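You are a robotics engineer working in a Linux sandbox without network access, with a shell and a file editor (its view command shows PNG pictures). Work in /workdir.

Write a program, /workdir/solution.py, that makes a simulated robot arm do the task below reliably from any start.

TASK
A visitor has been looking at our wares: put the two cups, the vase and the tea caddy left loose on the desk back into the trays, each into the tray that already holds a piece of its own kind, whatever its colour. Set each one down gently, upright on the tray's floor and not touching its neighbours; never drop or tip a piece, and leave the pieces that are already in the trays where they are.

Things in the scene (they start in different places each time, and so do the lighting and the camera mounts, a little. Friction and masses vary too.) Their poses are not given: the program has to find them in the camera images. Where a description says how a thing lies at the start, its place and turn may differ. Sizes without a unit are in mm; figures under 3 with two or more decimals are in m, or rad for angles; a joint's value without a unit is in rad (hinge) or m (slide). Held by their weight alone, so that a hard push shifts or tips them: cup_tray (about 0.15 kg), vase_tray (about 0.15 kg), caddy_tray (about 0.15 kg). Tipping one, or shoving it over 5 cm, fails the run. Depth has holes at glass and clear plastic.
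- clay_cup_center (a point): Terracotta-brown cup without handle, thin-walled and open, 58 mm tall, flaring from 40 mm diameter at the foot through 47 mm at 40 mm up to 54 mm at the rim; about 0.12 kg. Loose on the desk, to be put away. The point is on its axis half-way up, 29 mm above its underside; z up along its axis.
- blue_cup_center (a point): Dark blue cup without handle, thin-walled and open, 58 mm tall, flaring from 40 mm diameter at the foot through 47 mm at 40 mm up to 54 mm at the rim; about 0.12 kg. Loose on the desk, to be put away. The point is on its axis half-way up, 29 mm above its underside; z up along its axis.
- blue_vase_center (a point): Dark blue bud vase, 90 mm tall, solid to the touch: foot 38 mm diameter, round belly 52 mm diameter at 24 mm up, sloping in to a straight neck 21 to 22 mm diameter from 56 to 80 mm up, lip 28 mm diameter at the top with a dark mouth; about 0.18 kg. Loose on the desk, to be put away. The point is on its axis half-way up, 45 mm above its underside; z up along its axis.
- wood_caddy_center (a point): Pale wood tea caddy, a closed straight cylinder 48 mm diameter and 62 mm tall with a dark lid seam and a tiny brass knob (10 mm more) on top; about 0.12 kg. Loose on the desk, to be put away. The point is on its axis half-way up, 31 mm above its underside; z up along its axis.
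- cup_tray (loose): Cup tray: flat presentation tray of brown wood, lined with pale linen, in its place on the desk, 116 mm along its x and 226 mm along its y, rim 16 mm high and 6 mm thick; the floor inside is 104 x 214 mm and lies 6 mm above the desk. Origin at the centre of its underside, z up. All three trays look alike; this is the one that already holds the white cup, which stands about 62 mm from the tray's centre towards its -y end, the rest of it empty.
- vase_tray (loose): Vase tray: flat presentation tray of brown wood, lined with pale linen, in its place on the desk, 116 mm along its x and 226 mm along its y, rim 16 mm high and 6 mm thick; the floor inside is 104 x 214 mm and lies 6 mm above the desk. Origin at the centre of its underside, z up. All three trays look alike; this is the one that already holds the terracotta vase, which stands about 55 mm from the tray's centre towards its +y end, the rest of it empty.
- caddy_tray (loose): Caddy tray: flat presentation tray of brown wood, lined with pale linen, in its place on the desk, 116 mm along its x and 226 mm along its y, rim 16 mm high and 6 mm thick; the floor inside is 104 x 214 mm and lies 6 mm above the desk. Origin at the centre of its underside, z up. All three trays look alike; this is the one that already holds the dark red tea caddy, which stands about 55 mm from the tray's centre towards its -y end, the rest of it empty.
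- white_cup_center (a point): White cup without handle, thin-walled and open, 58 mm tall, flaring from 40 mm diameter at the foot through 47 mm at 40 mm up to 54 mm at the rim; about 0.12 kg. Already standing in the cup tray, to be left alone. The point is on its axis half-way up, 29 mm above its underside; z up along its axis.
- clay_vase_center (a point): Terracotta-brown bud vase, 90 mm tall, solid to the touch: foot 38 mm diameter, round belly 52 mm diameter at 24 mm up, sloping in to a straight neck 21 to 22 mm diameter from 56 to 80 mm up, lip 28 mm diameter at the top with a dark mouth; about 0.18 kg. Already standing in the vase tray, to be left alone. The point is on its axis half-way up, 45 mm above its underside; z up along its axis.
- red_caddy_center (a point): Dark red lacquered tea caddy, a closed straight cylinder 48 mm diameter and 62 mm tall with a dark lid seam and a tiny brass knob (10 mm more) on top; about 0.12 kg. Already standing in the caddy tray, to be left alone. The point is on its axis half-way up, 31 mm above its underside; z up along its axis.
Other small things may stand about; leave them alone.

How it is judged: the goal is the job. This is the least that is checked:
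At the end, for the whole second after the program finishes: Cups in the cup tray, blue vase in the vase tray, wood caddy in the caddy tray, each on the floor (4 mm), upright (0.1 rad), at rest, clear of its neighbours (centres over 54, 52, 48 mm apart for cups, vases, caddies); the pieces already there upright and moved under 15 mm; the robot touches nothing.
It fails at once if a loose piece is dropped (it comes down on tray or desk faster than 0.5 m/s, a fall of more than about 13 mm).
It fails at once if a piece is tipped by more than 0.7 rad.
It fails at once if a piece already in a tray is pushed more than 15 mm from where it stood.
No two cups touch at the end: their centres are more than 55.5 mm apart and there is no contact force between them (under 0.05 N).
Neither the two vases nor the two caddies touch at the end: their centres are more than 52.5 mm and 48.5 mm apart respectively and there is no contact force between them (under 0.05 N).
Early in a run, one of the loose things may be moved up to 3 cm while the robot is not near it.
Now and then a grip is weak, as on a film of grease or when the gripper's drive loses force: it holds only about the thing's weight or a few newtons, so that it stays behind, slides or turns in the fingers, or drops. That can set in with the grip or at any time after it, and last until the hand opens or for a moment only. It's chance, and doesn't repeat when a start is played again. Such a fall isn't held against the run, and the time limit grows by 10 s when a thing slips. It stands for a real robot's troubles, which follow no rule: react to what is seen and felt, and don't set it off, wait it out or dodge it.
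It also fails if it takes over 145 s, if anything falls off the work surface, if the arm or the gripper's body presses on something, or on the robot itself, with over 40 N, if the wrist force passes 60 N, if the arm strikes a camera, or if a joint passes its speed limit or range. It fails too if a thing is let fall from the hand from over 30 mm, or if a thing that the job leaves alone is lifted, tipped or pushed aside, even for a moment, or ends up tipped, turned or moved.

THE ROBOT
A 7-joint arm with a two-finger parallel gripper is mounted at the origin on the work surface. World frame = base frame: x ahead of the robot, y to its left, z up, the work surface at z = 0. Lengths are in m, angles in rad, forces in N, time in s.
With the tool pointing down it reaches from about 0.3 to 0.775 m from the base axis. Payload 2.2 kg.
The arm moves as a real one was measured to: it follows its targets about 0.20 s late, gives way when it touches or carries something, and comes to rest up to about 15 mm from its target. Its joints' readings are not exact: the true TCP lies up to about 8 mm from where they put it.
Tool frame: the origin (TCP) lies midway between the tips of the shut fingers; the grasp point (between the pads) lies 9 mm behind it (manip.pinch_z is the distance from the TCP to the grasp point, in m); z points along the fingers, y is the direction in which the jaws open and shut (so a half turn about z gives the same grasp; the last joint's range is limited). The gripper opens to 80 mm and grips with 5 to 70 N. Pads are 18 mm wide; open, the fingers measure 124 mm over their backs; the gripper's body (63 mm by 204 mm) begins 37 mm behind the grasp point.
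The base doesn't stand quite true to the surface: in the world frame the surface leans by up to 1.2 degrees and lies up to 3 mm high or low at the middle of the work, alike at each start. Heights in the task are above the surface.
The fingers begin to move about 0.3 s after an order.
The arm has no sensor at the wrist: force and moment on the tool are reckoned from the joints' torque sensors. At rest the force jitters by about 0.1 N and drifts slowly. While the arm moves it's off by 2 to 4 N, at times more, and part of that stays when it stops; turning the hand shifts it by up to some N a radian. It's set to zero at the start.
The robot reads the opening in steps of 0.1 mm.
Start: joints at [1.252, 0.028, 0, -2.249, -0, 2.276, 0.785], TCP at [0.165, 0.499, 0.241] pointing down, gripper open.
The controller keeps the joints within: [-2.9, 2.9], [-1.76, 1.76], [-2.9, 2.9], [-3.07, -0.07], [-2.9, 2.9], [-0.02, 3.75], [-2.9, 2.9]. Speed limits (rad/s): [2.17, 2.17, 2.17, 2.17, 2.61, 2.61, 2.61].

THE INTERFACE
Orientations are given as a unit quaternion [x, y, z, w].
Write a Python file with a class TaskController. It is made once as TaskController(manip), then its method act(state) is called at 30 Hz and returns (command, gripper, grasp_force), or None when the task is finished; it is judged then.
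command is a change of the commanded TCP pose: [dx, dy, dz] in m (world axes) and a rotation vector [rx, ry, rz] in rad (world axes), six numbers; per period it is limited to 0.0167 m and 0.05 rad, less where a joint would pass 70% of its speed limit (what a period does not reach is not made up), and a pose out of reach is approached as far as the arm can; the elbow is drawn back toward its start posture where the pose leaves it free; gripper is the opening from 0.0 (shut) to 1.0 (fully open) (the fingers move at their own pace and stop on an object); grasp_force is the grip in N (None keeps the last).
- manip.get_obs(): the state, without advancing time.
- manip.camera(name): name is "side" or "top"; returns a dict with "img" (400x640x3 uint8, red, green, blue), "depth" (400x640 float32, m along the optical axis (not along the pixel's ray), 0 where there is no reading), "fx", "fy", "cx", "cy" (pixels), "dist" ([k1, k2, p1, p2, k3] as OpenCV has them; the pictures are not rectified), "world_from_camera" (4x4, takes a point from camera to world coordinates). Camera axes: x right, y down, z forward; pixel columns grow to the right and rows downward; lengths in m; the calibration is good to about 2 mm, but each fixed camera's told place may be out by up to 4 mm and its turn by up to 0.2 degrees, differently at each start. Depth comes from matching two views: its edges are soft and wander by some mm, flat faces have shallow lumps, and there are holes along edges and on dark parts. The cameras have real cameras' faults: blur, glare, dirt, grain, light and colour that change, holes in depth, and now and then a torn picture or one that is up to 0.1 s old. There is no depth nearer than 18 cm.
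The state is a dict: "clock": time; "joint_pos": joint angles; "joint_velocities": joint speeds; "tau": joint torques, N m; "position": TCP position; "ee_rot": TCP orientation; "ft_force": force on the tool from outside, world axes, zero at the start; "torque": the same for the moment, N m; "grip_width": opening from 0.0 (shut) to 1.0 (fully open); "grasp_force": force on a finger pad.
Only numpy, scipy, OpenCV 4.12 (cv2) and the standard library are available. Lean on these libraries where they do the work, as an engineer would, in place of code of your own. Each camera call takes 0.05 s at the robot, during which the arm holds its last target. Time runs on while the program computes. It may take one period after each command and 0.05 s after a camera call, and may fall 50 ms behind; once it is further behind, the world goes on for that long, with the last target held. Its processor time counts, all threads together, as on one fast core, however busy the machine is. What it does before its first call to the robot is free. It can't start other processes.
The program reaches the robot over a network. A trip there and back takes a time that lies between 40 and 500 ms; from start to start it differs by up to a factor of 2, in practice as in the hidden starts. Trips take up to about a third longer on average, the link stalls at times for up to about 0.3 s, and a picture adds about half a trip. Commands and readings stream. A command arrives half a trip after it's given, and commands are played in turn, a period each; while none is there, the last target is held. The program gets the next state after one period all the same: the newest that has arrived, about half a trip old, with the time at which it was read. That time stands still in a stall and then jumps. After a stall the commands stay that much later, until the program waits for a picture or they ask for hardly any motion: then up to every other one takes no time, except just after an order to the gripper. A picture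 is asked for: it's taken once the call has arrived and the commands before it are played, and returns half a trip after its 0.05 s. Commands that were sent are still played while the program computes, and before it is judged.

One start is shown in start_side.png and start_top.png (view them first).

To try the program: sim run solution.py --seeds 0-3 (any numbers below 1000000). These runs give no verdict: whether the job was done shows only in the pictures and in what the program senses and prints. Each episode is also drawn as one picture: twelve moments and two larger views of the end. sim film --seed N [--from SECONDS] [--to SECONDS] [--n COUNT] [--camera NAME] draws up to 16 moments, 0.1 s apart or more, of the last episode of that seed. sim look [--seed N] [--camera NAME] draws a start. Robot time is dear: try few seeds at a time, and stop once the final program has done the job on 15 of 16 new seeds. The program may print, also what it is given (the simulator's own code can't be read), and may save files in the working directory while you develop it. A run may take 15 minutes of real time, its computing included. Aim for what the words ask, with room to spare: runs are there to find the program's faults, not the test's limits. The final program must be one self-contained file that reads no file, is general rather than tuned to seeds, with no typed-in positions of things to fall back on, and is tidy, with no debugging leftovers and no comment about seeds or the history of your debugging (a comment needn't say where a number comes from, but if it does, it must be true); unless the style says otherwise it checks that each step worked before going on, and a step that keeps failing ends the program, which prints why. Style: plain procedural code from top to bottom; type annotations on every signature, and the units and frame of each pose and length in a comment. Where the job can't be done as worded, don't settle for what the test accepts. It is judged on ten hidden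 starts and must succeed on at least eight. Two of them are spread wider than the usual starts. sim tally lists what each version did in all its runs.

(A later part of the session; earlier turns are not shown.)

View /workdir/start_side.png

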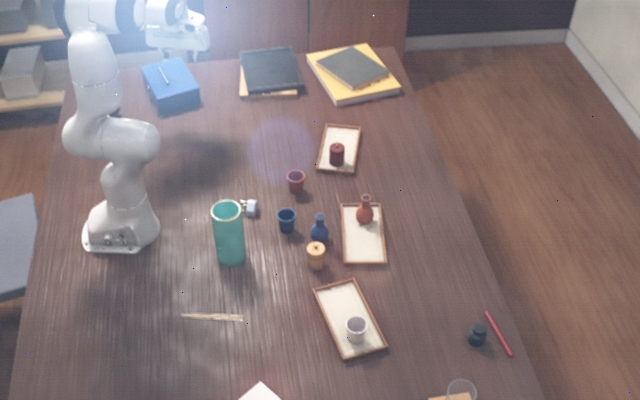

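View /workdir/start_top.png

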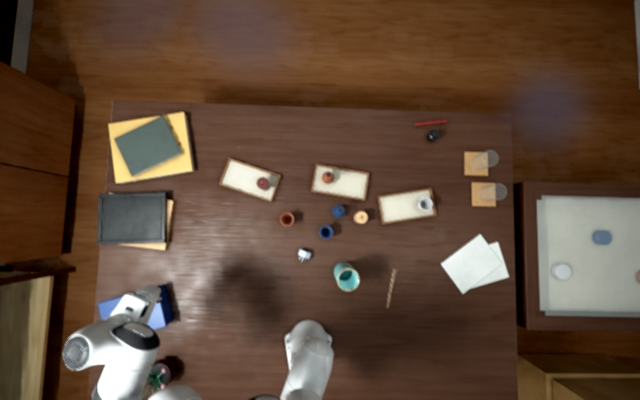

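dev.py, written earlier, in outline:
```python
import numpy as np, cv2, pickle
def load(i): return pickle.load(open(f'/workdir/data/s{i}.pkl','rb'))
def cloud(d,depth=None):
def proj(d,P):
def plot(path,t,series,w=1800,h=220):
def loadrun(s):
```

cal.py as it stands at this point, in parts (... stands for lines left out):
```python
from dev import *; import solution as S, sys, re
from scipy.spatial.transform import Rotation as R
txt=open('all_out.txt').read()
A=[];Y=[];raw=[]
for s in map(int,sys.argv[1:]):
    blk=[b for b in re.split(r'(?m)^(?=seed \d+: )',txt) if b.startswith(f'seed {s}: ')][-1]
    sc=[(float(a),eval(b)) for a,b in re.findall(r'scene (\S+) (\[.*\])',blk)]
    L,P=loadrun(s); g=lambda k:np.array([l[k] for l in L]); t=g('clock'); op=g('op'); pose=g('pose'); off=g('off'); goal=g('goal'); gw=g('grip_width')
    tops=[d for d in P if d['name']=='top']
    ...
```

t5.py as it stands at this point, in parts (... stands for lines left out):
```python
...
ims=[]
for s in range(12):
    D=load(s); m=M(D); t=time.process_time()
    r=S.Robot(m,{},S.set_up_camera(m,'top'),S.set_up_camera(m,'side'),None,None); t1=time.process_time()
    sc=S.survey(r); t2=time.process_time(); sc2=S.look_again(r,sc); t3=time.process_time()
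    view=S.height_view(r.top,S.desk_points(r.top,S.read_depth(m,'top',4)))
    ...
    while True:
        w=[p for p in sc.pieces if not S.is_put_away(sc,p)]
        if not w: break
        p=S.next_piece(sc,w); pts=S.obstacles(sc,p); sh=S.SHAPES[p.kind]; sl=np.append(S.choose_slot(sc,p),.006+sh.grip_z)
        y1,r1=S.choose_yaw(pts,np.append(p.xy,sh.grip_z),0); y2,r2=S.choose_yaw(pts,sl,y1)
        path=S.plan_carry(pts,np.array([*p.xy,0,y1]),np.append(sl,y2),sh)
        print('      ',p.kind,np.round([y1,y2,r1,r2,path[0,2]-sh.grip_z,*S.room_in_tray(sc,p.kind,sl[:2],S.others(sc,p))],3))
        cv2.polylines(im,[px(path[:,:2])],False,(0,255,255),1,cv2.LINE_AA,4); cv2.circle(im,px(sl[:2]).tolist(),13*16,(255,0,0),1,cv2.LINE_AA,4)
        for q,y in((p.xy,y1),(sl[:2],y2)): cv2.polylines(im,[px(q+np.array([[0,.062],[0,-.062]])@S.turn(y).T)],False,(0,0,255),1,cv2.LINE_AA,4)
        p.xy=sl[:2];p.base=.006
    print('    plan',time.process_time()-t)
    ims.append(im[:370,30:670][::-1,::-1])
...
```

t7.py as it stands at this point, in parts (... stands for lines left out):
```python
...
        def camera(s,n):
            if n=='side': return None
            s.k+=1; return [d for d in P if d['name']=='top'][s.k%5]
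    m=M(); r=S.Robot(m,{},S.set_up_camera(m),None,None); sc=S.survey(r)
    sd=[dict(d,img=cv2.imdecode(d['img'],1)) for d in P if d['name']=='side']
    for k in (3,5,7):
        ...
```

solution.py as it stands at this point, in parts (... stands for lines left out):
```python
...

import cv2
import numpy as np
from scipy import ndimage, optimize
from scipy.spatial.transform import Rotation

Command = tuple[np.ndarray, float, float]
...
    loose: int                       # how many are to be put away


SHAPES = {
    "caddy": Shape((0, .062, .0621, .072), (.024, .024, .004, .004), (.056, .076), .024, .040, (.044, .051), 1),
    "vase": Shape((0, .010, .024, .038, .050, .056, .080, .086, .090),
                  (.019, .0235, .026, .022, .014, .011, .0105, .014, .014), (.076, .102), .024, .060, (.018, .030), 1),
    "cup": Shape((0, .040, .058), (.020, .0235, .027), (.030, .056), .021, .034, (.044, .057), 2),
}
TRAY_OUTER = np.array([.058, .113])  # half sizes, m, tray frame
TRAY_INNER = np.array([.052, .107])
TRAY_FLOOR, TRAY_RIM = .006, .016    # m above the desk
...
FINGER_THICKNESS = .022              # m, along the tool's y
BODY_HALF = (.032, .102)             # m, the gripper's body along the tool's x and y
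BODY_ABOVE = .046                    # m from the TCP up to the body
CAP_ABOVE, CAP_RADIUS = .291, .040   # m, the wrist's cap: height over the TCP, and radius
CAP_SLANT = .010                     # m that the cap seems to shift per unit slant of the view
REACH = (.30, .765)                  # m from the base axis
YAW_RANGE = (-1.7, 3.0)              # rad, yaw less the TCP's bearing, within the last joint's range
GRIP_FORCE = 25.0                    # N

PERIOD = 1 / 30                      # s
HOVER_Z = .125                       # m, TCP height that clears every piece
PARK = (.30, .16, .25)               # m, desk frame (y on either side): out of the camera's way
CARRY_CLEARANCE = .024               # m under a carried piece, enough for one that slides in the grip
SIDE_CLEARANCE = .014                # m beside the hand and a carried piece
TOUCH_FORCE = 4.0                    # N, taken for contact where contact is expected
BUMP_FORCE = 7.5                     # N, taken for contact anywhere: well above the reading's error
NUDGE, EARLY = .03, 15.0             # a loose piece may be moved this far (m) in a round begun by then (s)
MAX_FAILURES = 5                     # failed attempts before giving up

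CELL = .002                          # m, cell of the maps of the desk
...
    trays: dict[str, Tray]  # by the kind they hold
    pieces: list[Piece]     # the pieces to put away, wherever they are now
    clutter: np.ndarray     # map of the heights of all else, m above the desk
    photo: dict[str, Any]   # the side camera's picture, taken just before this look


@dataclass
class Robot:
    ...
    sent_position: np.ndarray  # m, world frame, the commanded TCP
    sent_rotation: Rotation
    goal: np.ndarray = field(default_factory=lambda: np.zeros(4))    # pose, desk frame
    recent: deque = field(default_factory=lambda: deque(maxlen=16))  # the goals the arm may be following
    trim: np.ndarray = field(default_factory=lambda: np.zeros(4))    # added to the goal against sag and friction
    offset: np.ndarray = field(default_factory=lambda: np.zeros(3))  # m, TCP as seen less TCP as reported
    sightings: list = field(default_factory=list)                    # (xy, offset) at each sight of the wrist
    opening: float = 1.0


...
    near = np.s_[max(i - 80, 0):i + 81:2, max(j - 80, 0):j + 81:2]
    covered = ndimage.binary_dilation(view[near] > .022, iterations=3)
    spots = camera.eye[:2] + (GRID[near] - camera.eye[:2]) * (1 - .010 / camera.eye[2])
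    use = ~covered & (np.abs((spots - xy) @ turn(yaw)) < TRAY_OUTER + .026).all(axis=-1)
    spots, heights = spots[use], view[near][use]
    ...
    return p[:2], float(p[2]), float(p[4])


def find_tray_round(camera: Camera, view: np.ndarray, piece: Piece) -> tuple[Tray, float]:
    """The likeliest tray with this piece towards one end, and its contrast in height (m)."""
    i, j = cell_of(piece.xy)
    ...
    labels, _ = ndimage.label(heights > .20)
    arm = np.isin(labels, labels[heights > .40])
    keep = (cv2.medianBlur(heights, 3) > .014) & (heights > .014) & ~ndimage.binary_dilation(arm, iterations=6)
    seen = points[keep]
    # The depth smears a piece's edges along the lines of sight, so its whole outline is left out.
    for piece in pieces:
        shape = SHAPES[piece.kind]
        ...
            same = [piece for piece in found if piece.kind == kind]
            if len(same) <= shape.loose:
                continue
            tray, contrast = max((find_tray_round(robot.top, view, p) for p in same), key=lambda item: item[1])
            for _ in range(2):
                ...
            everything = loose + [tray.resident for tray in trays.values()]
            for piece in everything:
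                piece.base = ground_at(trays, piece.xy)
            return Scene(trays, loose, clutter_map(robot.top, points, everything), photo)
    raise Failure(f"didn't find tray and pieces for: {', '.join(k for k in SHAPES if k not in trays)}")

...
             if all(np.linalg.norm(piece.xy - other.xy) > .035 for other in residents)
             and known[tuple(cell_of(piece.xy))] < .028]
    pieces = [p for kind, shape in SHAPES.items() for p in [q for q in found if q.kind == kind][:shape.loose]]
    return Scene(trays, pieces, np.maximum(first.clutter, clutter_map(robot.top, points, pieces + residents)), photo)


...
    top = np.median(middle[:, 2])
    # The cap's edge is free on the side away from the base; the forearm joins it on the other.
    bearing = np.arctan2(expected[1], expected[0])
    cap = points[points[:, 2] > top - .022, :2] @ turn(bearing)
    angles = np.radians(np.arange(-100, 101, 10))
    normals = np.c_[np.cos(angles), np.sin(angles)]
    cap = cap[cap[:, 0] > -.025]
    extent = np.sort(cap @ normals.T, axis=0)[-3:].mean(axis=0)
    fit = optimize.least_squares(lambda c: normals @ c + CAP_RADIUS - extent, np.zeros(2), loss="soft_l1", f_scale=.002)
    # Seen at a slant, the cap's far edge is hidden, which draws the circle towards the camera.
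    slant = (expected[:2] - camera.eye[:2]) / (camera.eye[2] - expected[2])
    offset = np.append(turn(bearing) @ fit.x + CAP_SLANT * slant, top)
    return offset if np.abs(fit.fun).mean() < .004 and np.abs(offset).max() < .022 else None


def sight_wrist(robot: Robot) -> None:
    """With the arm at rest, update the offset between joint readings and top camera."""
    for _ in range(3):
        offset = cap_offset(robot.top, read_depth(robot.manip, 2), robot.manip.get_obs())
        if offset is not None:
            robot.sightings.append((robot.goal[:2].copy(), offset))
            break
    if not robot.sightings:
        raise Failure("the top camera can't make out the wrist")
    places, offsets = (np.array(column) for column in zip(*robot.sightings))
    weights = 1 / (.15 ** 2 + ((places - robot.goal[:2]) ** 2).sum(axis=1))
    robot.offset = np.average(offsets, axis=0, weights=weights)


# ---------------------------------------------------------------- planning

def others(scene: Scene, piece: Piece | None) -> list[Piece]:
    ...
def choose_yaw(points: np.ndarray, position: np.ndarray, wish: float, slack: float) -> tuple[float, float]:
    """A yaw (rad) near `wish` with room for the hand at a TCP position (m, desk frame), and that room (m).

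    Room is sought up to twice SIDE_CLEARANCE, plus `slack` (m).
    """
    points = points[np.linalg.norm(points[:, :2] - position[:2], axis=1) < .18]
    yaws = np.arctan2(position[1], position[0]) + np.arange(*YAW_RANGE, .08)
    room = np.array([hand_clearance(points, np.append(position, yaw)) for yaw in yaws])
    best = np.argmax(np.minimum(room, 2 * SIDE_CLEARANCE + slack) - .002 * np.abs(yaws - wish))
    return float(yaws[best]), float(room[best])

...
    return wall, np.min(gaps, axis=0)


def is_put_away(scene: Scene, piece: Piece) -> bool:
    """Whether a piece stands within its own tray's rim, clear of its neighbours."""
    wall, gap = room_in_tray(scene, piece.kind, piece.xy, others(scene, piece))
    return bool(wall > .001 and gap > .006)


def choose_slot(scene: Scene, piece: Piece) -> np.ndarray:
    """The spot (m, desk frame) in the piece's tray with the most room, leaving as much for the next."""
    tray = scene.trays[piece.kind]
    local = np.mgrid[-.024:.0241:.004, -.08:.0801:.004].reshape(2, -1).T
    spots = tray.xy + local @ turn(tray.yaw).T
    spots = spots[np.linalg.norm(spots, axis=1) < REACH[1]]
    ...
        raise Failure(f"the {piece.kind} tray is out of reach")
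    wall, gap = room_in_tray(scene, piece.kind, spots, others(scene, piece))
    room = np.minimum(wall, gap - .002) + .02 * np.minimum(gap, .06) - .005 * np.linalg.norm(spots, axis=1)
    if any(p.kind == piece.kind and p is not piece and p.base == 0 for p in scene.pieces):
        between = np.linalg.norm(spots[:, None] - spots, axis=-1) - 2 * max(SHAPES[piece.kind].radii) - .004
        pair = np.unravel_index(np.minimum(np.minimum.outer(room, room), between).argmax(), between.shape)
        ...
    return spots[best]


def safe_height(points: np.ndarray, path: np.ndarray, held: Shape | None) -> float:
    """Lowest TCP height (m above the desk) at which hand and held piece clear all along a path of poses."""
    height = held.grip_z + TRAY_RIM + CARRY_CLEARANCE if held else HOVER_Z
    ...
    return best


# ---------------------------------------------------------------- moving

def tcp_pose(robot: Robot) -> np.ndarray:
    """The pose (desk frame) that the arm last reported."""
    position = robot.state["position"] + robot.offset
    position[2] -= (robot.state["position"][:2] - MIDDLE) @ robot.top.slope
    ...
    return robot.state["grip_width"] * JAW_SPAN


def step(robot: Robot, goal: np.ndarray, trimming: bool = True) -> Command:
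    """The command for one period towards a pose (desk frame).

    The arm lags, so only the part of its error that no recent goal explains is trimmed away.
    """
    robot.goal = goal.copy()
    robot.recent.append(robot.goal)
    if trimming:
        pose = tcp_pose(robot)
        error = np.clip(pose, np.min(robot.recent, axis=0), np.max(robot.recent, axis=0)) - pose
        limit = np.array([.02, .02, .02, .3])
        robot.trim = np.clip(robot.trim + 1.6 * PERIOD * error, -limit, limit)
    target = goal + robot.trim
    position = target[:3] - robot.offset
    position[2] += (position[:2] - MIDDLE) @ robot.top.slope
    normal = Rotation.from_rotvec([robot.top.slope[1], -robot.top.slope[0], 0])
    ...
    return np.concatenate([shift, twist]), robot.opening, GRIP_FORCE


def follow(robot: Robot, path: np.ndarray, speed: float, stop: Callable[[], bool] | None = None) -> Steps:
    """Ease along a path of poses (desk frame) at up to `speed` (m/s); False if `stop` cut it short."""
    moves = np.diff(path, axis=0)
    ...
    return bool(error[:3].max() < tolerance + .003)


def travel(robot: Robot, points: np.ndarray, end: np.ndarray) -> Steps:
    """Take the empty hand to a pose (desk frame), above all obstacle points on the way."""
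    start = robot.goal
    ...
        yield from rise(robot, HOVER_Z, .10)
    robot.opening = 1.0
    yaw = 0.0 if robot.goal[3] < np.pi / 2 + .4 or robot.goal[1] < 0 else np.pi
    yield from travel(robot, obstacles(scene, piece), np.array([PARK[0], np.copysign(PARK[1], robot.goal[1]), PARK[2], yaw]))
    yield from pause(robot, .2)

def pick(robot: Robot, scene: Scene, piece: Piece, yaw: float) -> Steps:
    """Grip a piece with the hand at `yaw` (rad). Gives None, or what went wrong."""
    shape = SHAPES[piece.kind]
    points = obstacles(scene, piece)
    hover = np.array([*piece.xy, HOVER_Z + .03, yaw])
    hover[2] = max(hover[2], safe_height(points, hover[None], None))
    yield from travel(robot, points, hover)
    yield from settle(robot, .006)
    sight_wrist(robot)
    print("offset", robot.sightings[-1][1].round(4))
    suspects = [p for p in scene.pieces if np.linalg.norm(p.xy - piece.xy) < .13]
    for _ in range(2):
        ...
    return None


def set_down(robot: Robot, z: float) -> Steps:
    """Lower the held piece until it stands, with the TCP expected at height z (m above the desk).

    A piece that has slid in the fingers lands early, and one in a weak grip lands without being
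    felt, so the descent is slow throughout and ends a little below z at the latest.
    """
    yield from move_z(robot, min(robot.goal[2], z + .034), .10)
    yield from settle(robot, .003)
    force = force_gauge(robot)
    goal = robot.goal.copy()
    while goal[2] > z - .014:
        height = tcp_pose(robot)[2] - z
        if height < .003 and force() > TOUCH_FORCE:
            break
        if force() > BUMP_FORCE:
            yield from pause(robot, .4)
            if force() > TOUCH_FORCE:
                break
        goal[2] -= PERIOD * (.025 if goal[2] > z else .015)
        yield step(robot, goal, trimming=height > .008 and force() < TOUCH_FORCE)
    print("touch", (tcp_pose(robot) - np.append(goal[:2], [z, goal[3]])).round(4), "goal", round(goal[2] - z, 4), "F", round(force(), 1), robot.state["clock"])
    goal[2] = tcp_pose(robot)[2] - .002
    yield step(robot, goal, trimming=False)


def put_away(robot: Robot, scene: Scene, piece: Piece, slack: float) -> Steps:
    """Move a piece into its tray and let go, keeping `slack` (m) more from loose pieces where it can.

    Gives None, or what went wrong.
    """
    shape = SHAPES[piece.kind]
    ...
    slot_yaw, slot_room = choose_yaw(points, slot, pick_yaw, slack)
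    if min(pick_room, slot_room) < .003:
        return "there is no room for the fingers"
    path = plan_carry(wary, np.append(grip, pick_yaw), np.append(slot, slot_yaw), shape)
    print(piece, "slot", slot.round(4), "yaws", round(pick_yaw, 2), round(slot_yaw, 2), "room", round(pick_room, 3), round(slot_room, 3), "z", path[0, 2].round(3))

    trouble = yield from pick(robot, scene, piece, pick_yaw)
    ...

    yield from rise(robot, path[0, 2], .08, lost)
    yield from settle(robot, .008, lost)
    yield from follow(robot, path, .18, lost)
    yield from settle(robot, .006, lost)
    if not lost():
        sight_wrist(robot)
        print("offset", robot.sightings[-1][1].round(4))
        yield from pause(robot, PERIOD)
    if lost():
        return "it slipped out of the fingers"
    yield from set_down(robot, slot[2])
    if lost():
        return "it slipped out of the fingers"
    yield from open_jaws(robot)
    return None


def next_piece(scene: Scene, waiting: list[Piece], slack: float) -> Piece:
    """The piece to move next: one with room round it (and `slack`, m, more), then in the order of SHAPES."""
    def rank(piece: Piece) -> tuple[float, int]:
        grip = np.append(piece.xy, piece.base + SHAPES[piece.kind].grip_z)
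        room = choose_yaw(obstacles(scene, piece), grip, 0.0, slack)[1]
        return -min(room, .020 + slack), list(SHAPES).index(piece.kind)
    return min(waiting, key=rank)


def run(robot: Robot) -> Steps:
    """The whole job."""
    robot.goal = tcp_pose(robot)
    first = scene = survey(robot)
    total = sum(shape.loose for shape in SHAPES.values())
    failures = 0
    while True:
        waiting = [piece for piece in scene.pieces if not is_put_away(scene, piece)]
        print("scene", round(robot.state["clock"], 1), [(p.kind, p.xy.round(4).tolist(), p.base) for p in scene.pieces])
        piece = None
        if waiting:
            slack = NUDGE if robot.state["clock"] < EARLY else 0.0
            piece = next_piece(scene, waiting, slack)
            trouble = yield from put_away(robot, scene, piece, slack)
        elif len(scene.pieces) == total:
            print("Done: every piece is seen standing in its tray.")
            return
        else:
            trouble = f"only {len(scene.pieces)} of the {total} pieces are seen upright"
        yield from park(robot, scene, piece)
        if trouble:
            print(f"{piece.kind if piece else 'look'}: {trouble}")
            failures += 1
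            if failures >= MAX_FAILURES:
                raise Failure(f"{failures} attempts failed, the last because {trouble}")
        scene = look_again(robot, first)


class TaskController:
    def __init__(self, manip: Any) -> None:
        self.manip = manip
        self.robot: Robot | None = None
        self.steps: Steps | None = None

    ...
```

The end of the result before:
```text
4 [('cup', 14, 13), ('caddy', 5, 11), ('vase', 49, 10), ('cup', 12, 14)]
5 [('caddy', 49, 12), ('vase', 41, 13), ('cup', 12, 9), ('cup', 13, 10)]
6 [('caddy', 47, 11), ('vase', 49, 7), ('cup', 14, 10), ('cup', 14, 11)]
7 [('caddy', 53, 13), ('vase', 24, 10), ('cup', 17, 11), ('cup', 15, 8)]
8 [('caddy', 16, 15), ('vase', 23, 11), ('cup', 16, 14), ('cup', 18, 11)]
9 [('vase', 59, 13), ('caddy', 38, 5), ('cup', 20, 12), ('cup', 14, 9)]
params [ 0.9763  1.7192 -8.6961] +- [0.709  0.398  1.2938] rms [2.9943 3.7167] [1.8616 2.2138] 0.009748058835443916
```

```bash
cd /workdir; cat > cal2.py <<'E'
from dev import *; import solution as S, sys, re, types
txt=open('all_out.txt').read(); rec=[]
for s in range(2,10):
    blk=[b for b in re.split(r'(?m)^(?=seed \d+: )',txt) if b.startswith(f'seed {s}: ')][-1]
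    sc=[(float(a),eval(b)) for a,b in re.findall(r'scene (\S+) (\[.*\])',blk)]
    L,P=loadrun(s); g=lambda k:np.array([l[k] for l in L]); t=g('clock'); op=g('op'); pose=g('pose'); off=g('off'); gw=g('grip_width')
    tops=[d for d in P if d['name']=='top']
    class M:
        k=0
        def camera(s,n): s.k+=1; return tops[s.k%5]
    cam=S.set_up_camera(M()); ks=np.nonzero(np.diff(op))[0]
    for a,b in zip(ks[::2],ks[1::2]):
        if gw[b]<.2: continue
        a2=a+np.argmax(gw[a:]<.9); b2=b+np.argmax(gw[b:]>gw[b]+.02)
        pre=[x for x in sc if x[0]<t[a]][-1][1]; post=[x for x in sc if x[0]>t[b]][0][1]
        near=lambda l,p:np.array(min(l,key=lambda x:np.linalg.norm(np.array(x[1])-p))[1])
        def dep(k):
            ds=[d for d in tops if d['k']<k][-2:]; it=iter(ds)
            return S.read_depth(types.SimpleNamespace(camera=lambda n:next(it)),2),ds[-1]['st']
        rec.append((cam,near(pre,pose[a2,:2]),near(post,pose[b2,:2]),pose[a2]-np.r_[off[a2],0],pose[b2]-np.r_[off[b2],0],dep(a),dep(b)))
src=open('solution.py').read().replace('CAP_SLANT * slant','0')
import warnings; warnings.simplefilter('ignore')
for name,ed in [('base',[]),('r42',[('.291, .040','.291, .042')]),('r38',[('.291, .040','.291, .038')]),('90',[('-100, 101','-90, 91')]),('80',[('-100, 101','-80, 81')]),('d14',[('top - .022','top - .014'),('.291, .040','.291, .038')]),('d30',[('top - .022','top - .030')])]:
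    x=src
    for e in ed: x=x.replace(*e)
    G=types.ModuleType('g'); sys.modules['g']=G; exec(x,G.__dict__); A=[];Y=[];none=0
    for cam,c1,c2,p1,p2,d1,d2 in rec:
        o1,o2=G.cap_offset(cam,*d1),G.cap_offset(cam,*d2)
        if o1 is None or o2 is None: none+=1; continue
        ua=S.turn(p1[3])[:,0]; ub,jb=S.turn(p2[3]).T
        def basis(p):
            r=p[:2]/np.linalg.norm(p[:2]); return np.c_[r,[-r[1],r[0]],(p[:2]-cam.eye[:2])/.8]
        res=c2-p2[:2]-o2[:2]-ub*(ua@(c1-p1[:2]-o1[:2])); B=basis(p2)-np.outer(ub,ua)@basis(p1)
        A+=[jb@B,ub@B]; Y+=[jb@res,ub@res]
    A=np.array(A);Y=np.array(Y); c=np.linalg.lstsq(A,Y,rcond=None)[0]
    print(name,none,len(Y)//2,'params',c*1e3,'rms',np.sqrt((Y.reshape(-1,2)**2).mean(0))*1e3,np.std((Y-A@c).reshape(-1,2),0)*1e3, abs(Y).max().round(4))
E
python3 cal2.py
```

```text
base 0 32 params [1.6792 2.2257 1.2662] rms [2.5423 3.3119] [2.0552 2.3512] 0.0073
r42 0 32 params [4.361  2.1375 0.6509] rms [3.5365 3.618 ] [2.1074 2.3329] 0.0087
r38 0 32 params [-0.9479  2.2455  1.7127] rms [2.4366 3.332 ] [1.997  2.4028] 0.0076
90 0 32 params [1.8551 2.1628 1.0442] rms [2.574  3.2793] [2.0832 2.3473] 0.0072
80 0 32 params [1.941  2.1168 0.877 ] rms [2.6165 3.2475] [2.1272 2.3502] 0.007
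d14 0 32 params [2.0048 1.858  1.5448] rms [2.6109 3.3989] [1.9696 2.6289] 0.0073
d30 0 32 params [-0.2022  2.346   0.7084] rms [2.7365 2.9549] [2.2773 2.0288] 0.0064
```

```bash
cd /workdir; python3 - <<'E'
s=open('solution.py').read()
def rep(a,b):
    global s
    assert s.count(a)>=1,a
    s=s.replace(a,b)
def between(a,b,new):
    global s
    i=s.index(a); j=s.index(b,i); s=s[:i]+new+s[j:]
# shapes in order of preference
between('SHAPES = {','TRAY_OUTER','''# In the order of work. The caddy has no lip to catch on the pads, so it travels last, over a clear desk.
SHAPES = {
    "vase": Shape(heights=(0, .010, .024, .038, .050, .056, .080, .086, .090),
                  radii=(.019, .0235, .026, .022, .014, .011, .0105, .014, .014),
                  peak=(.076, .102), foot=.024, grip_z=.060, grip_width=(.018, .030), loose=1),
    "cup": Shape(heights=(0, .040, .058), radii=(.020, .0235, .027),
                 peak=(.030, .056), foot=.021, grip_z=.034, grip_width=(.043, .057), loose=2),
    "caddy": Shape(heights=(0, .062, .0621, .072), radii=(.024, .024, .004, .004),
                   peak=(.056, .076), foot=.024, grip_z=.040, grip_width=(.044, .051), loose=1),
}
''')
rep("from scipy import ndimage, optimize\n","from scipy import ndimage, optimize, sparse\nfrom scipy.sparse.csgraph import dijkstra\nfrom scipy.spatial import KDTree\n")
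rep(".291, .040 ",".291, .039 ")
between("CAP_SLANT =","REACH =","CAP_SIDEWAYS = .002                  # m, from the fitted circle's centre to the tool's axis\n")
between("    # Seen at a slant","    return offset if","    offset = np.append(turn(bearing) @ (fit.x + [0, CAP_SIDEWAYS]), top)\n")
rep("(.30, .16, .25) ","(.26, .22, .25) ")
between("SIDE_CLEARANCE =","NUDGE,","""SIDE_CLEARANCE = .026                # m beside the hand and a carried piece
LANDING_FORCE = 2.5                  # N, the least rise in force when a piece has been set down
BUMP_FORCE = 7.5                     # N, a rise in force well above the reading's error
""")
rep("MAX_FAILURES = 5 ","MAX_FAILURES = 6 ")
rep("    sightings: list = field(default_factory=list)                    # (xy, offset) at each sight of the wrist\n","    sighted: bool = False                                            # whether the offset has been measured\n")
rep("deque(maxlen=16)","deque(maxlen=18)")
between("def sight_wrist","# ---------------------------------------------------------------- planning",'''def sight_wrist(robot: Robot) -> None:
    """With the arm at rest, measure the offset between joint readings and top camera where it is now."""
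    for _ in range(3):
        offset = cap_offset(robot.top, read_depth(robot.manip, 2), robot.manip.get_obs())
        if offset is not None:
            robot.offset, robot.sighted = offset, True
            return
    if not robot.sighted:
        raise Failure("the top camera can't make out the wrist")


''')
rep('robot.sightings[-1][1]','robot.offset')
rep("    seen = points[keep]\n","    seen = points[keep & ((points[..., :2] > GRID[0, 0]) & (points[..., :2] < GRID[-1, -1])).all(axis=-1)]\n")
rep('''    photo: dict[str, Any]   # the side camera's picture, taken just before this look
''','''    photo: dict[str, Any]   # the side camera's picture, taken just before this look
    slots: list[np.ndarray] # m, desk frame, where pieces have been set down
''')
rep("everything), photo)","everything), photo, [])")
rep("residents)), photo)","residents)), photo, first.slots)")
rep("Room is sought up to twice SIDE_CLEARANCE, plus","Room is sought up to SIDE_CLEARANCE plus")
rep("2 * SIDE_CLEARANCE + slack","SIDE_CLEARANCE + slack")
between("def is_put_away","def choose_slot",'''def is_put_away(scene: Scene, piece: Piece) -> bool:
    """Whether a piece stands where it was set down, within its tray's rim and clear of its neighbours.

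    One that has merely fallen into its tray doesn't count, as it might be leaning on the rim.
    """
    wall, gap = room_in_tray(scene, piece.kind, piece.xy, others(scene, piece))
    return bool(wall > .003 and gap > .006 and any(np.linalg.norm(piece.xy - slot) < .015 for slot in scene.slots))


''')
rep("p is not piece and p.base == 0 for p","p is not piece and not is_put_away(scene, p) for p")
between("def safe_height","# ---------------------------------------------------------------- moving",'''def safe_height(points: np.ndarray, pose: np.ndarray, held: Shape | None, margin: float) -> float:
    """Lowest TCP height (m above the desk) at a pose's place that clears all within `margin` (m) sideways."""
    points = points[np.linalg.norm(points[:, :2] - pose[:2], axis=1) < .15]
    local, tops = (points[:, :2] - pose[:2]) @ turn(pose[3]), points[:, 2] + CARRY_CLEARANCE
    half_span = (held.grip_width[1] if held else JAW_SPAN) / 2 + FINGER_THICKNESS
    height = max(tops[box_distance(local, FINGER_HALF_WIDTH, half_span) < margin].max(initial=0),
                 tops[box_distance(local, *BODY_HALF) < margin + .010].max(initial=0) - BODY_ABOVE)
    if held is None:
        return max(height, HOVER_Z)
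    under = np.linalg.norm(local, axis=1) < max(held.radii) + margin
    return max(height, held.grip_z + tops[under].max(initial=TRAY_RIM + CARRY_CLEARANCE))


def lift_clear(points: np.ndarray, path: np.ndarray, held: Shape | None, margins: np.ndarray) -> np.ndarray:
    """A path of poses (desk frame) raised, along ramps, over all obstacle points within `margins` (m) of it."""
    floor = np.array([safe_height(points, pose, held, margin) for pose, margin in zip(path, margins)])
    distance = np.linalg.norm(path[:, None, :2] - path[:, :2], axis=-1)
    raised = path.copy()
    raised[:, 2] = np.maximum(path[:, 2], (floor - np.maximum(distance - .025, 0)).max(axis=1))
    return raised


def plan_travel(points: np.ndarray, start: np.ndarray, end: np.ndarray) -> np.ndarray:
    """A path of poses (desk frame) for the empty hand, over all obstacle points and clear of the base."""
    path = np.linspace(start, end, 12 + int(np.linalg.norm(end[:2] - start[:2]) / .02))
    path[1:-1, :2] *= np.maximum(1, (REACH[0] + .03) / np.linalg.norm(path[1:-1, :2], axis=1, keepdims=True))
    return np.vstack([start, lift_clear(points, path, None, np.full(len(path), SIDE_CLEARANCE + .005))])


def room_beside(points: np.ndarray, xy: np.ndarray, held: Shape) -> np.ndarray:
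    """Sideways room (m) for a piece carried low, and the hand over it, at places xy (m, desk frame)."""
    room = KDTree(points[:, :2]).query(xy)[0] - max(held.radii)
    tall = points[points[:, 2] > TRAY_RIM + held.grip_z + BODY_ABOVE + .010, :2]
    return np.minimum(room, KDTree(tall).query(xy)[0] - BODY_HALF[1]) if len(tall) else room


def plan_carry(scene: Scene, points: np.ndarray, start: np.ndarray, end: np.ndarray,
               held: Shape) -> tuple[np.ndarray, np.ndarray]:
    """A path of poses (desk frame) for a held piece, and the speed (m/s) for each leg.

    It goes round things rather than over them, so that a piece that slips has only a short way
    to fall, onto bare desk.
    """
    stride = 5
    nodes = GRID[::stride, ::stride]
    index = np.arange(nodes.shape[0] * nodes.shape[1]).reshape(nodes.shape[:2])
    nodes = nodes.reshape(-1, 2)
    radius = np.linalg.norm(nodes, axis=1)
    cost = 1 + 30 * np.clip(1 - room_beside(points, nodes, held) / (2 * SIDE_CLEARANCE), 0, 1) ** 2
    cost += 100 * ((radius < REACH[0] + .02) | (radius > REACH[1]))
    for tray in scene.trays.values():
        cost += 2 * (box_distance(in_tray(tray, nodes), *TRAY_OUTER) < held.foot)
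    pairs = ((index[1:], index[:-1]), (index[:, 1:], index[:, :-1]), (index[1:, 1:], index[:-1, :-1]), (index[1:, :-1], index[:-1, 1:]))
    a, b = np.hstack([np.reshape(pair, (2, -1)) for pair in pairs])
    graph = sparse.csr_array(((cost[a] + cost[b]) * np.linalg.norm(nodes[a] - nodes[b], axis=1), (a, b)), (len(nodes),) * 2)
    node, last = (np.linalg.norm(nodes - pose[:2], axis=1).argmin() for pose in (start, end))
    onward = dijkstra(graph, directed=False, indices=last, return_predecessors=True)[1]
    route = [start[:2]]
    while node != last:
        node = onward[node]
        route.append(nodes[node])
    route = np.array([start[:2], *route[1:-1], end[:2]])

    # Mirroring the route about its ends keeps them in place while its corners are rounded.
    pad = 8
    route = ndimage.gaussian_filter1d(np.pad(route, ((pad, pad), (0, 0)), "reflect", reflect_type="odd"), 2, axis=0)[pad:-pad]
    path = np.c_[route, np.zeros(len(route)), np.linspace(start[3], end[3], len(route))]
    # Near its ends, where it is slow, the path may come as close to neighbours as the ends themselves.
    from_end = np.minimum(np.linalg.norm(route - start[:2], axis=1), np.linalg.norm(route - end[:2], axis=1))
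    path = lift_clear(points, path, held, np.minimum(.011 + .25 * from_end, SIDE_CLEARANCE))
    room = ndimage.minimum_filter1d(room_beside(points, route, held), 3)
    return path, np.clip(3 * room[1:], .06, .18)


''')
between("def step(","    target = goal + robot.trim",'''def step(robot: Robot, goal: np.ndarray, trimming: bool = True) -> Command:
    """The command for one period towards a pose (desk frame).

    The arm lags, so only its distance from the nearest of the recent goals is trimmed away.
    """
    robot.goal = goal.copy()
    robot.recent.append(robot.goal)
    if trimming:
        errors = np.array(robot.recent) - tcp_pose(robot)
        error = errors[np.linalg.norm(errors[:, :3], axis=1).argmin()]
        error[3] = np.clip(0, errors[:, 3].min(), errors[:, 3].max())
        limit = np.array([.02, .02, .02, .3])
        robot.trim = np.clip(robot.trim + 1.6 * PERIOD * error, -limit, limit)
''')
rep('''def follow(robot: Robot, path: np.ndarray, speed: float, stop''','''def follow(robot: Robot, path: np.ndarray, speed: float | np.ndarray, stop''')
between("def travel(","def rise(","")
rep("yield from travel(robot, obstacles(scene, piece), np.array([PARK[0], np.copysign(PARK[1], robot.goal[1]), PARK[2], yaw]))","PLACEHOLDER")
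between("def park(","def pick(",'''def park(robot: Robot, scene: Scene, side: float) -> Steps:
    """Lift the hand, open it and draw it back out of the top camera's way, to the side (sign of y) given."""
    if robot.goal[2] < HOVER_Z:
        yield from rise(robot, HOVER_Z, .10)
    robot.opening = 1.0
    end = np.array([PARK[0], np.copysign(PARK[1], side), PARK[2], 0.0])
    end[3] = np.arctan2(end[1], end[0]) + np.clip(robot.goal[3] - np.arctan2(end[1], end[0]), -1.0, 1.5)
    yield from follow(robot, plan_travel(obstacles(scene, None), robot.goal, end), TRAVEL_SPEED)
    yield from pause(robot, .2)


''')
rep("HOVER_Z = .125 ","TRAVEL_SPEED = .35                   # m/s, with the hand empty\nHOVER_Z = .125 ")
between("    points = obstacles(scene, piece)\n    hover","    yield from settle(robot, .006)",'''    hover = np.array([*piece.xy, HOVER_Z + .03, yaw])
    yield from follow(robot, plan_travel(obstacles(scene, piece), robot.goal, hover), TRAVEL_SPEED)
''')
between("def set_down(","def put_away(",'''def set_down(robot: Robot, z: float) -> Steps:
    """Lower the held piece until it stands, with the TCP expected at height z (m above the desk).

    A piece may have slid up or down in the fingers, so the descent is slow well before z and may
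    go past it. It has landed when the arm is held up and the force has risen: a stalled link or
    a wrong reading gives only one of the two. Gives False if it was never felt to land.
    """
    yield from move_z(robot, min(robot.goal[2], z + .034), .10)
    yield from settle(robot, .003)
    force = force_gauge(robot)
    goal, heights, forces = robot.goal.copy(), {}, deque(maxlen=4)
    landed = False
    while not landed and goal[2] > z - .030:
        height = heights[robot.state["clock"]] = tcp_pose(robot)[2]
        if height < z - .017:
            break
        forces.append(force())
        last = list(heights.values())[-6:]
        held_up = len(last) == 6 and last[0] - last[-1] < .0008 and height - goal[2] > .006
        landed = min(forces) > (LANDING_FORCE if held_up else 2 * BUMP_FORCE)
        goal[2] -= PERIOD * (.025 if goal[2] > z else .015)
        yield step(robot, goal, trimming=height > z + .010 and height - goal[2] < .012)
    print("touch", (tcp_pose(robot) - np.append(goal[:2], [z, goal[3]])).round(4), "goal", round(goal[2] - z, 4), "F", round(force(), 1), round(jaw_width(robot), 4), robot.state["clock"])
    goal[2] = tcp_pose(robot)[2] - .002
    yield step(robot, goal, trimming=False)
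    return landed


''')
rep("path = plan_carry(wary,","path, speeds = plan_carry(scene, wary,")
rep('''"z", path[0, 2].round(3))''','''"z", (path[:, 2] - shape.grip_z).round(3)[[0, len(path) // 2, -1]], (path[:, 2] - shape.grip_z).max().round(3))''')
rep("follow(robot, path, .18, lost)","follow(robot, path, speeds, lost)")
rep('''    yield from set_down(robot, slot[2])
    if lost():
        return "it slipped out of the fingers"
    yield from open_jaws(robot)
    return None
''','''    landed = yield from set_down(robot, slot[2])
    if lost():
        return "it slipped out of the fingers"
    yield from open_jaws(robot)
    scene.slots.append(slot[:2])
    return None if landed else "it wasn't felt to land"
''')
between("def next_piece","class TaskController",'''def next_piece(scene: Scene, waiting: list[Piece], slack: float) -> Piece:
    """The piece to move next.

    First one with room round it (and `slack`, m, more), then one that has fallen into a tray,
    then in the order of SHAPES.
    """
    def rank(piece: Piece) -> tuple[float, float, int]:
        grip = np.append(piece.xy, piece.base + SHAPES[piece.kind].grip_z)
        room = choose_yaw(obstacles(scene, piece), grip, 0.0, slack)[1]
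        return -min(room, .018 + slack), -piece.base, list(SHAPES).index(piece.kind)
    return min(waiting, key=rank)


def run(robot: Robot) -> Steps:
    """The whole job."""
    robot.goal = tcp_pose(robot)
    first = scene = survey(robot)
    total = len(first.pieces)
    failures = 0
    while waiting := [piece for piece in scene.pieces if not is_put_away(scene, piece)]:
        print("scene", round(robot.state["clock"], 1), [(p.kind, p.xy.round(4).tolist(), p.base) for p in scene.pieces])
        slack = NUDGE if robot.state["clock"] < EARLY else 0.0
        piece = next_piece(scene, waiting, slack)
        trouble = yield from put_away(robot, scene, piece, slack)
        yield from park(robot, scene, robot.goal[1])
        if trouble:
            print(f"With the {piece.kind}: {trouble}.")
            failures += 1
            if failures == MAX_FAILURES:
                raise Failure(f"{failures} attempts have failed")
        scene = look_again(robot, first)
        if len(scene.pieces) < total:
            yield from park(robot, scene, -robot.goal[1])
            scene = max(look_again(robot, first), scene, key=lambda look: len(look.pieces))
    print("scene", round(robot.state["clock"], 1), [(p.kind, p.xy.round(4).tolist(), p.base) for p in scene.pieces])
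    if len(scene.pieces) < total:
        raise Failure(f"only {len(scene.pieces)} of the {total} pieces are seen upright; the rest may have fallen over")
    print("Done: every piece is seen standing in its tray.")


''')
open('solution.py','w').write(s)

t=open('t5.py').read()
t=t.replace("S.set_up_camera(m,'top'),S.set_up_camera(m,'side')","S.set_up_camera(m)").replace("m,'top',4","m,4").replace("S.next_piece(sc,w); pts=S.obstacles(sc,p)","S.next_piece(sc,w,sk:=.03*(len(w)==4)); pts=S.obstacles(sc,p)").replace("sh.grip_z),0)","sh.grip_z),1.2*(sk>0),sk)").replace("sl,y1)","sl,y1,sk)").replace("path=S.plan_carry(pts,","path,v=S.plan_carry(sc,S.obstacles(sc,p,sk),").replace("p.base=.006","p.base=.006;sc.slots.append(sl[:2])")
t=t.replace("path[0,2]-sh.grip_z,*S.room_in_tray(sc,p.kind,sl[:2],S.others(sc,p))","path[:,2].max()-sh.grip_z,(np.linalg.norm(np.diff(path[:,:3],axis=0),axis=1)/v).sum()")
t=t.replace("cv2.polylines(im,[px(path[:,:2])],False,(0,255,255),1,cv2.LINE_AA,4);","[cv2.circle(im,px(q[:2]).tolist(),28,(0,255,255) if q[2]-sh.grip_z<.06 else (255,0,255),-1,cv2.LINE_AA,4) for q in path];")
t='\n'.join(l for l in t.split('\n') if 'find_tray_round' not in l and 'in_tray(t' not in l)
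open('t5.py','w').write(t)
E
OMP_NUM_THREADS=1 python3 t5.py
```

View /workdir/pics/m.png

```text
       vase [0.77  1.156 0.061 0.059 0.04  5.862]
       cup [0.179 0.425 0.028 0.028 0.04  4.532]
       cup [ 0.003 -0.985  0.028  0.026  0.04   4.53 ]
       caddy [-0.026  0.124  0.115  0.028  0.04   1.301]
    plan 0.6037236589999995
       vase [1.163 1.191 0.075 0.072 0.04  1.83 ]
       cup [ 0.013 -0.481  0.093  0.027  0.054  2.983]
       cup [0.004 0.944 0.069 0.026 0.04  4.342]
       caddy [0.003 0.548 0.072 0.028 0.04  1.569]
    plan 0.5512984950000002
       vase [0.937 0.913 0.049 0.073 0.082 5.008]
       cup [-0.021 -1.185  0.068  0.027  0.054  4.359]
       cup [0.024 0.412 0.035 0.028 0.04  1.746]
       caddy [0.009 0.454 0.118 0.027 0.04  1.903]
    plan 0.5552476019999997
       vase [1.17  1.17  0.078 0.088 0.04  3.574]
       cup [ 0.034 -0.839  0.098  0.028  0.04   5.093]
       cup [0.017 0.732 0.15  0.026 0.04  2.727]
       caddy [ 0.016 -0.326  0.077  0.028  0.04   1.843]
    plan 0.5491909550000003
       cup [1.226 1.947 0.075 0.027 0.04  3.366]
       vase [-0.188  0.088  0.027  0.028  0.04   1.472]
       cup [-0.023  0.408  0.102  0.028  0.048  3.531]
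       caddy [-0.032 -0.604  0.044  0.028  0.04   3.239]
    plan 0.5498174509999991
       vase [1.712 1.695 0.057 0.071 0.04  5.059]
       cup [-0.022 -1.04   0.089  0.028  0.052  3.431]
       cup [-0.007  0.525  0.106  0.027  0.04   0.968]
       caddy [0.015 0.389 0.095 0.028 0.04  3.664]
    plan 0.533858115000001
       vase [1.23  1.057 1.    0.056 0.04  1.084]
       cup [-0.126 -0.952  0.03   0.026  0.04   5.387]
       cup [-0.039  0.597  0.04   0.028  0.04   4.831]
       caddy [ 0.031 -0.362  0.082  0.028  0.04   3.185]
    plan 0.6090976740000009
       cup [1.181 1.602 1.    0.033 0.04  1.334]
       vase [-0.987 -0.981  0.027  0.063  0.04   2.038]
       cup [0.033 0.446 0.068 0.026 0.04  2.245]
       caddy [0.029 0.167 0.094 0.026 0.04  1.583]
    plan 0.527516662
       vase [1.476 1.497 0.056 0.084 0.04  2.78 ]
       cup [-0.565 -1.283  0.029  0.028  0.052  3.738]
       cup [-0.021 -0.474  0.088  0.027  0.04   1.724]
       caddy [0.022 0.182 0.079 0.026 0.04  3.483]
    plan 0.5348356940000016
       vase [1.231 1.198 0.137 0.057 0.04  5.124]
       cup [-0.105 -0.531  0.026  0.028  0.04   3.323]
       cup [1.103 1.097 0.028 0.032 0.04  3.909]
       caddy [0.029 0.397 0.069 0.029 0.04  1.348]
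    plan 0.5759696320000032
       vase [1.214 1.125 0.056 0.055 0.04  1.557]
       cup [1.144 1.186 0.029 0.026 0.04  2.772]
       cup [0.03  0.417 0.053 0.027 0.04  1.511]
       caddy [0.009 0.27  0.074 0.026 0.04  2.117]
    plan 0.5621438499999982
       vase [1.18  1.198 0.077 0.089 0.04  1.789]
       cup [-0.029  0.502  0.058  0.027  0.054  1.737]
       cup [-0.02  -0.984  0.073  0.027  0.04   1.84 ]
       caddy [-0.033  0.375  0.097  0.027  0.04   4.05 ]
    plan 0.4804859050000019
```

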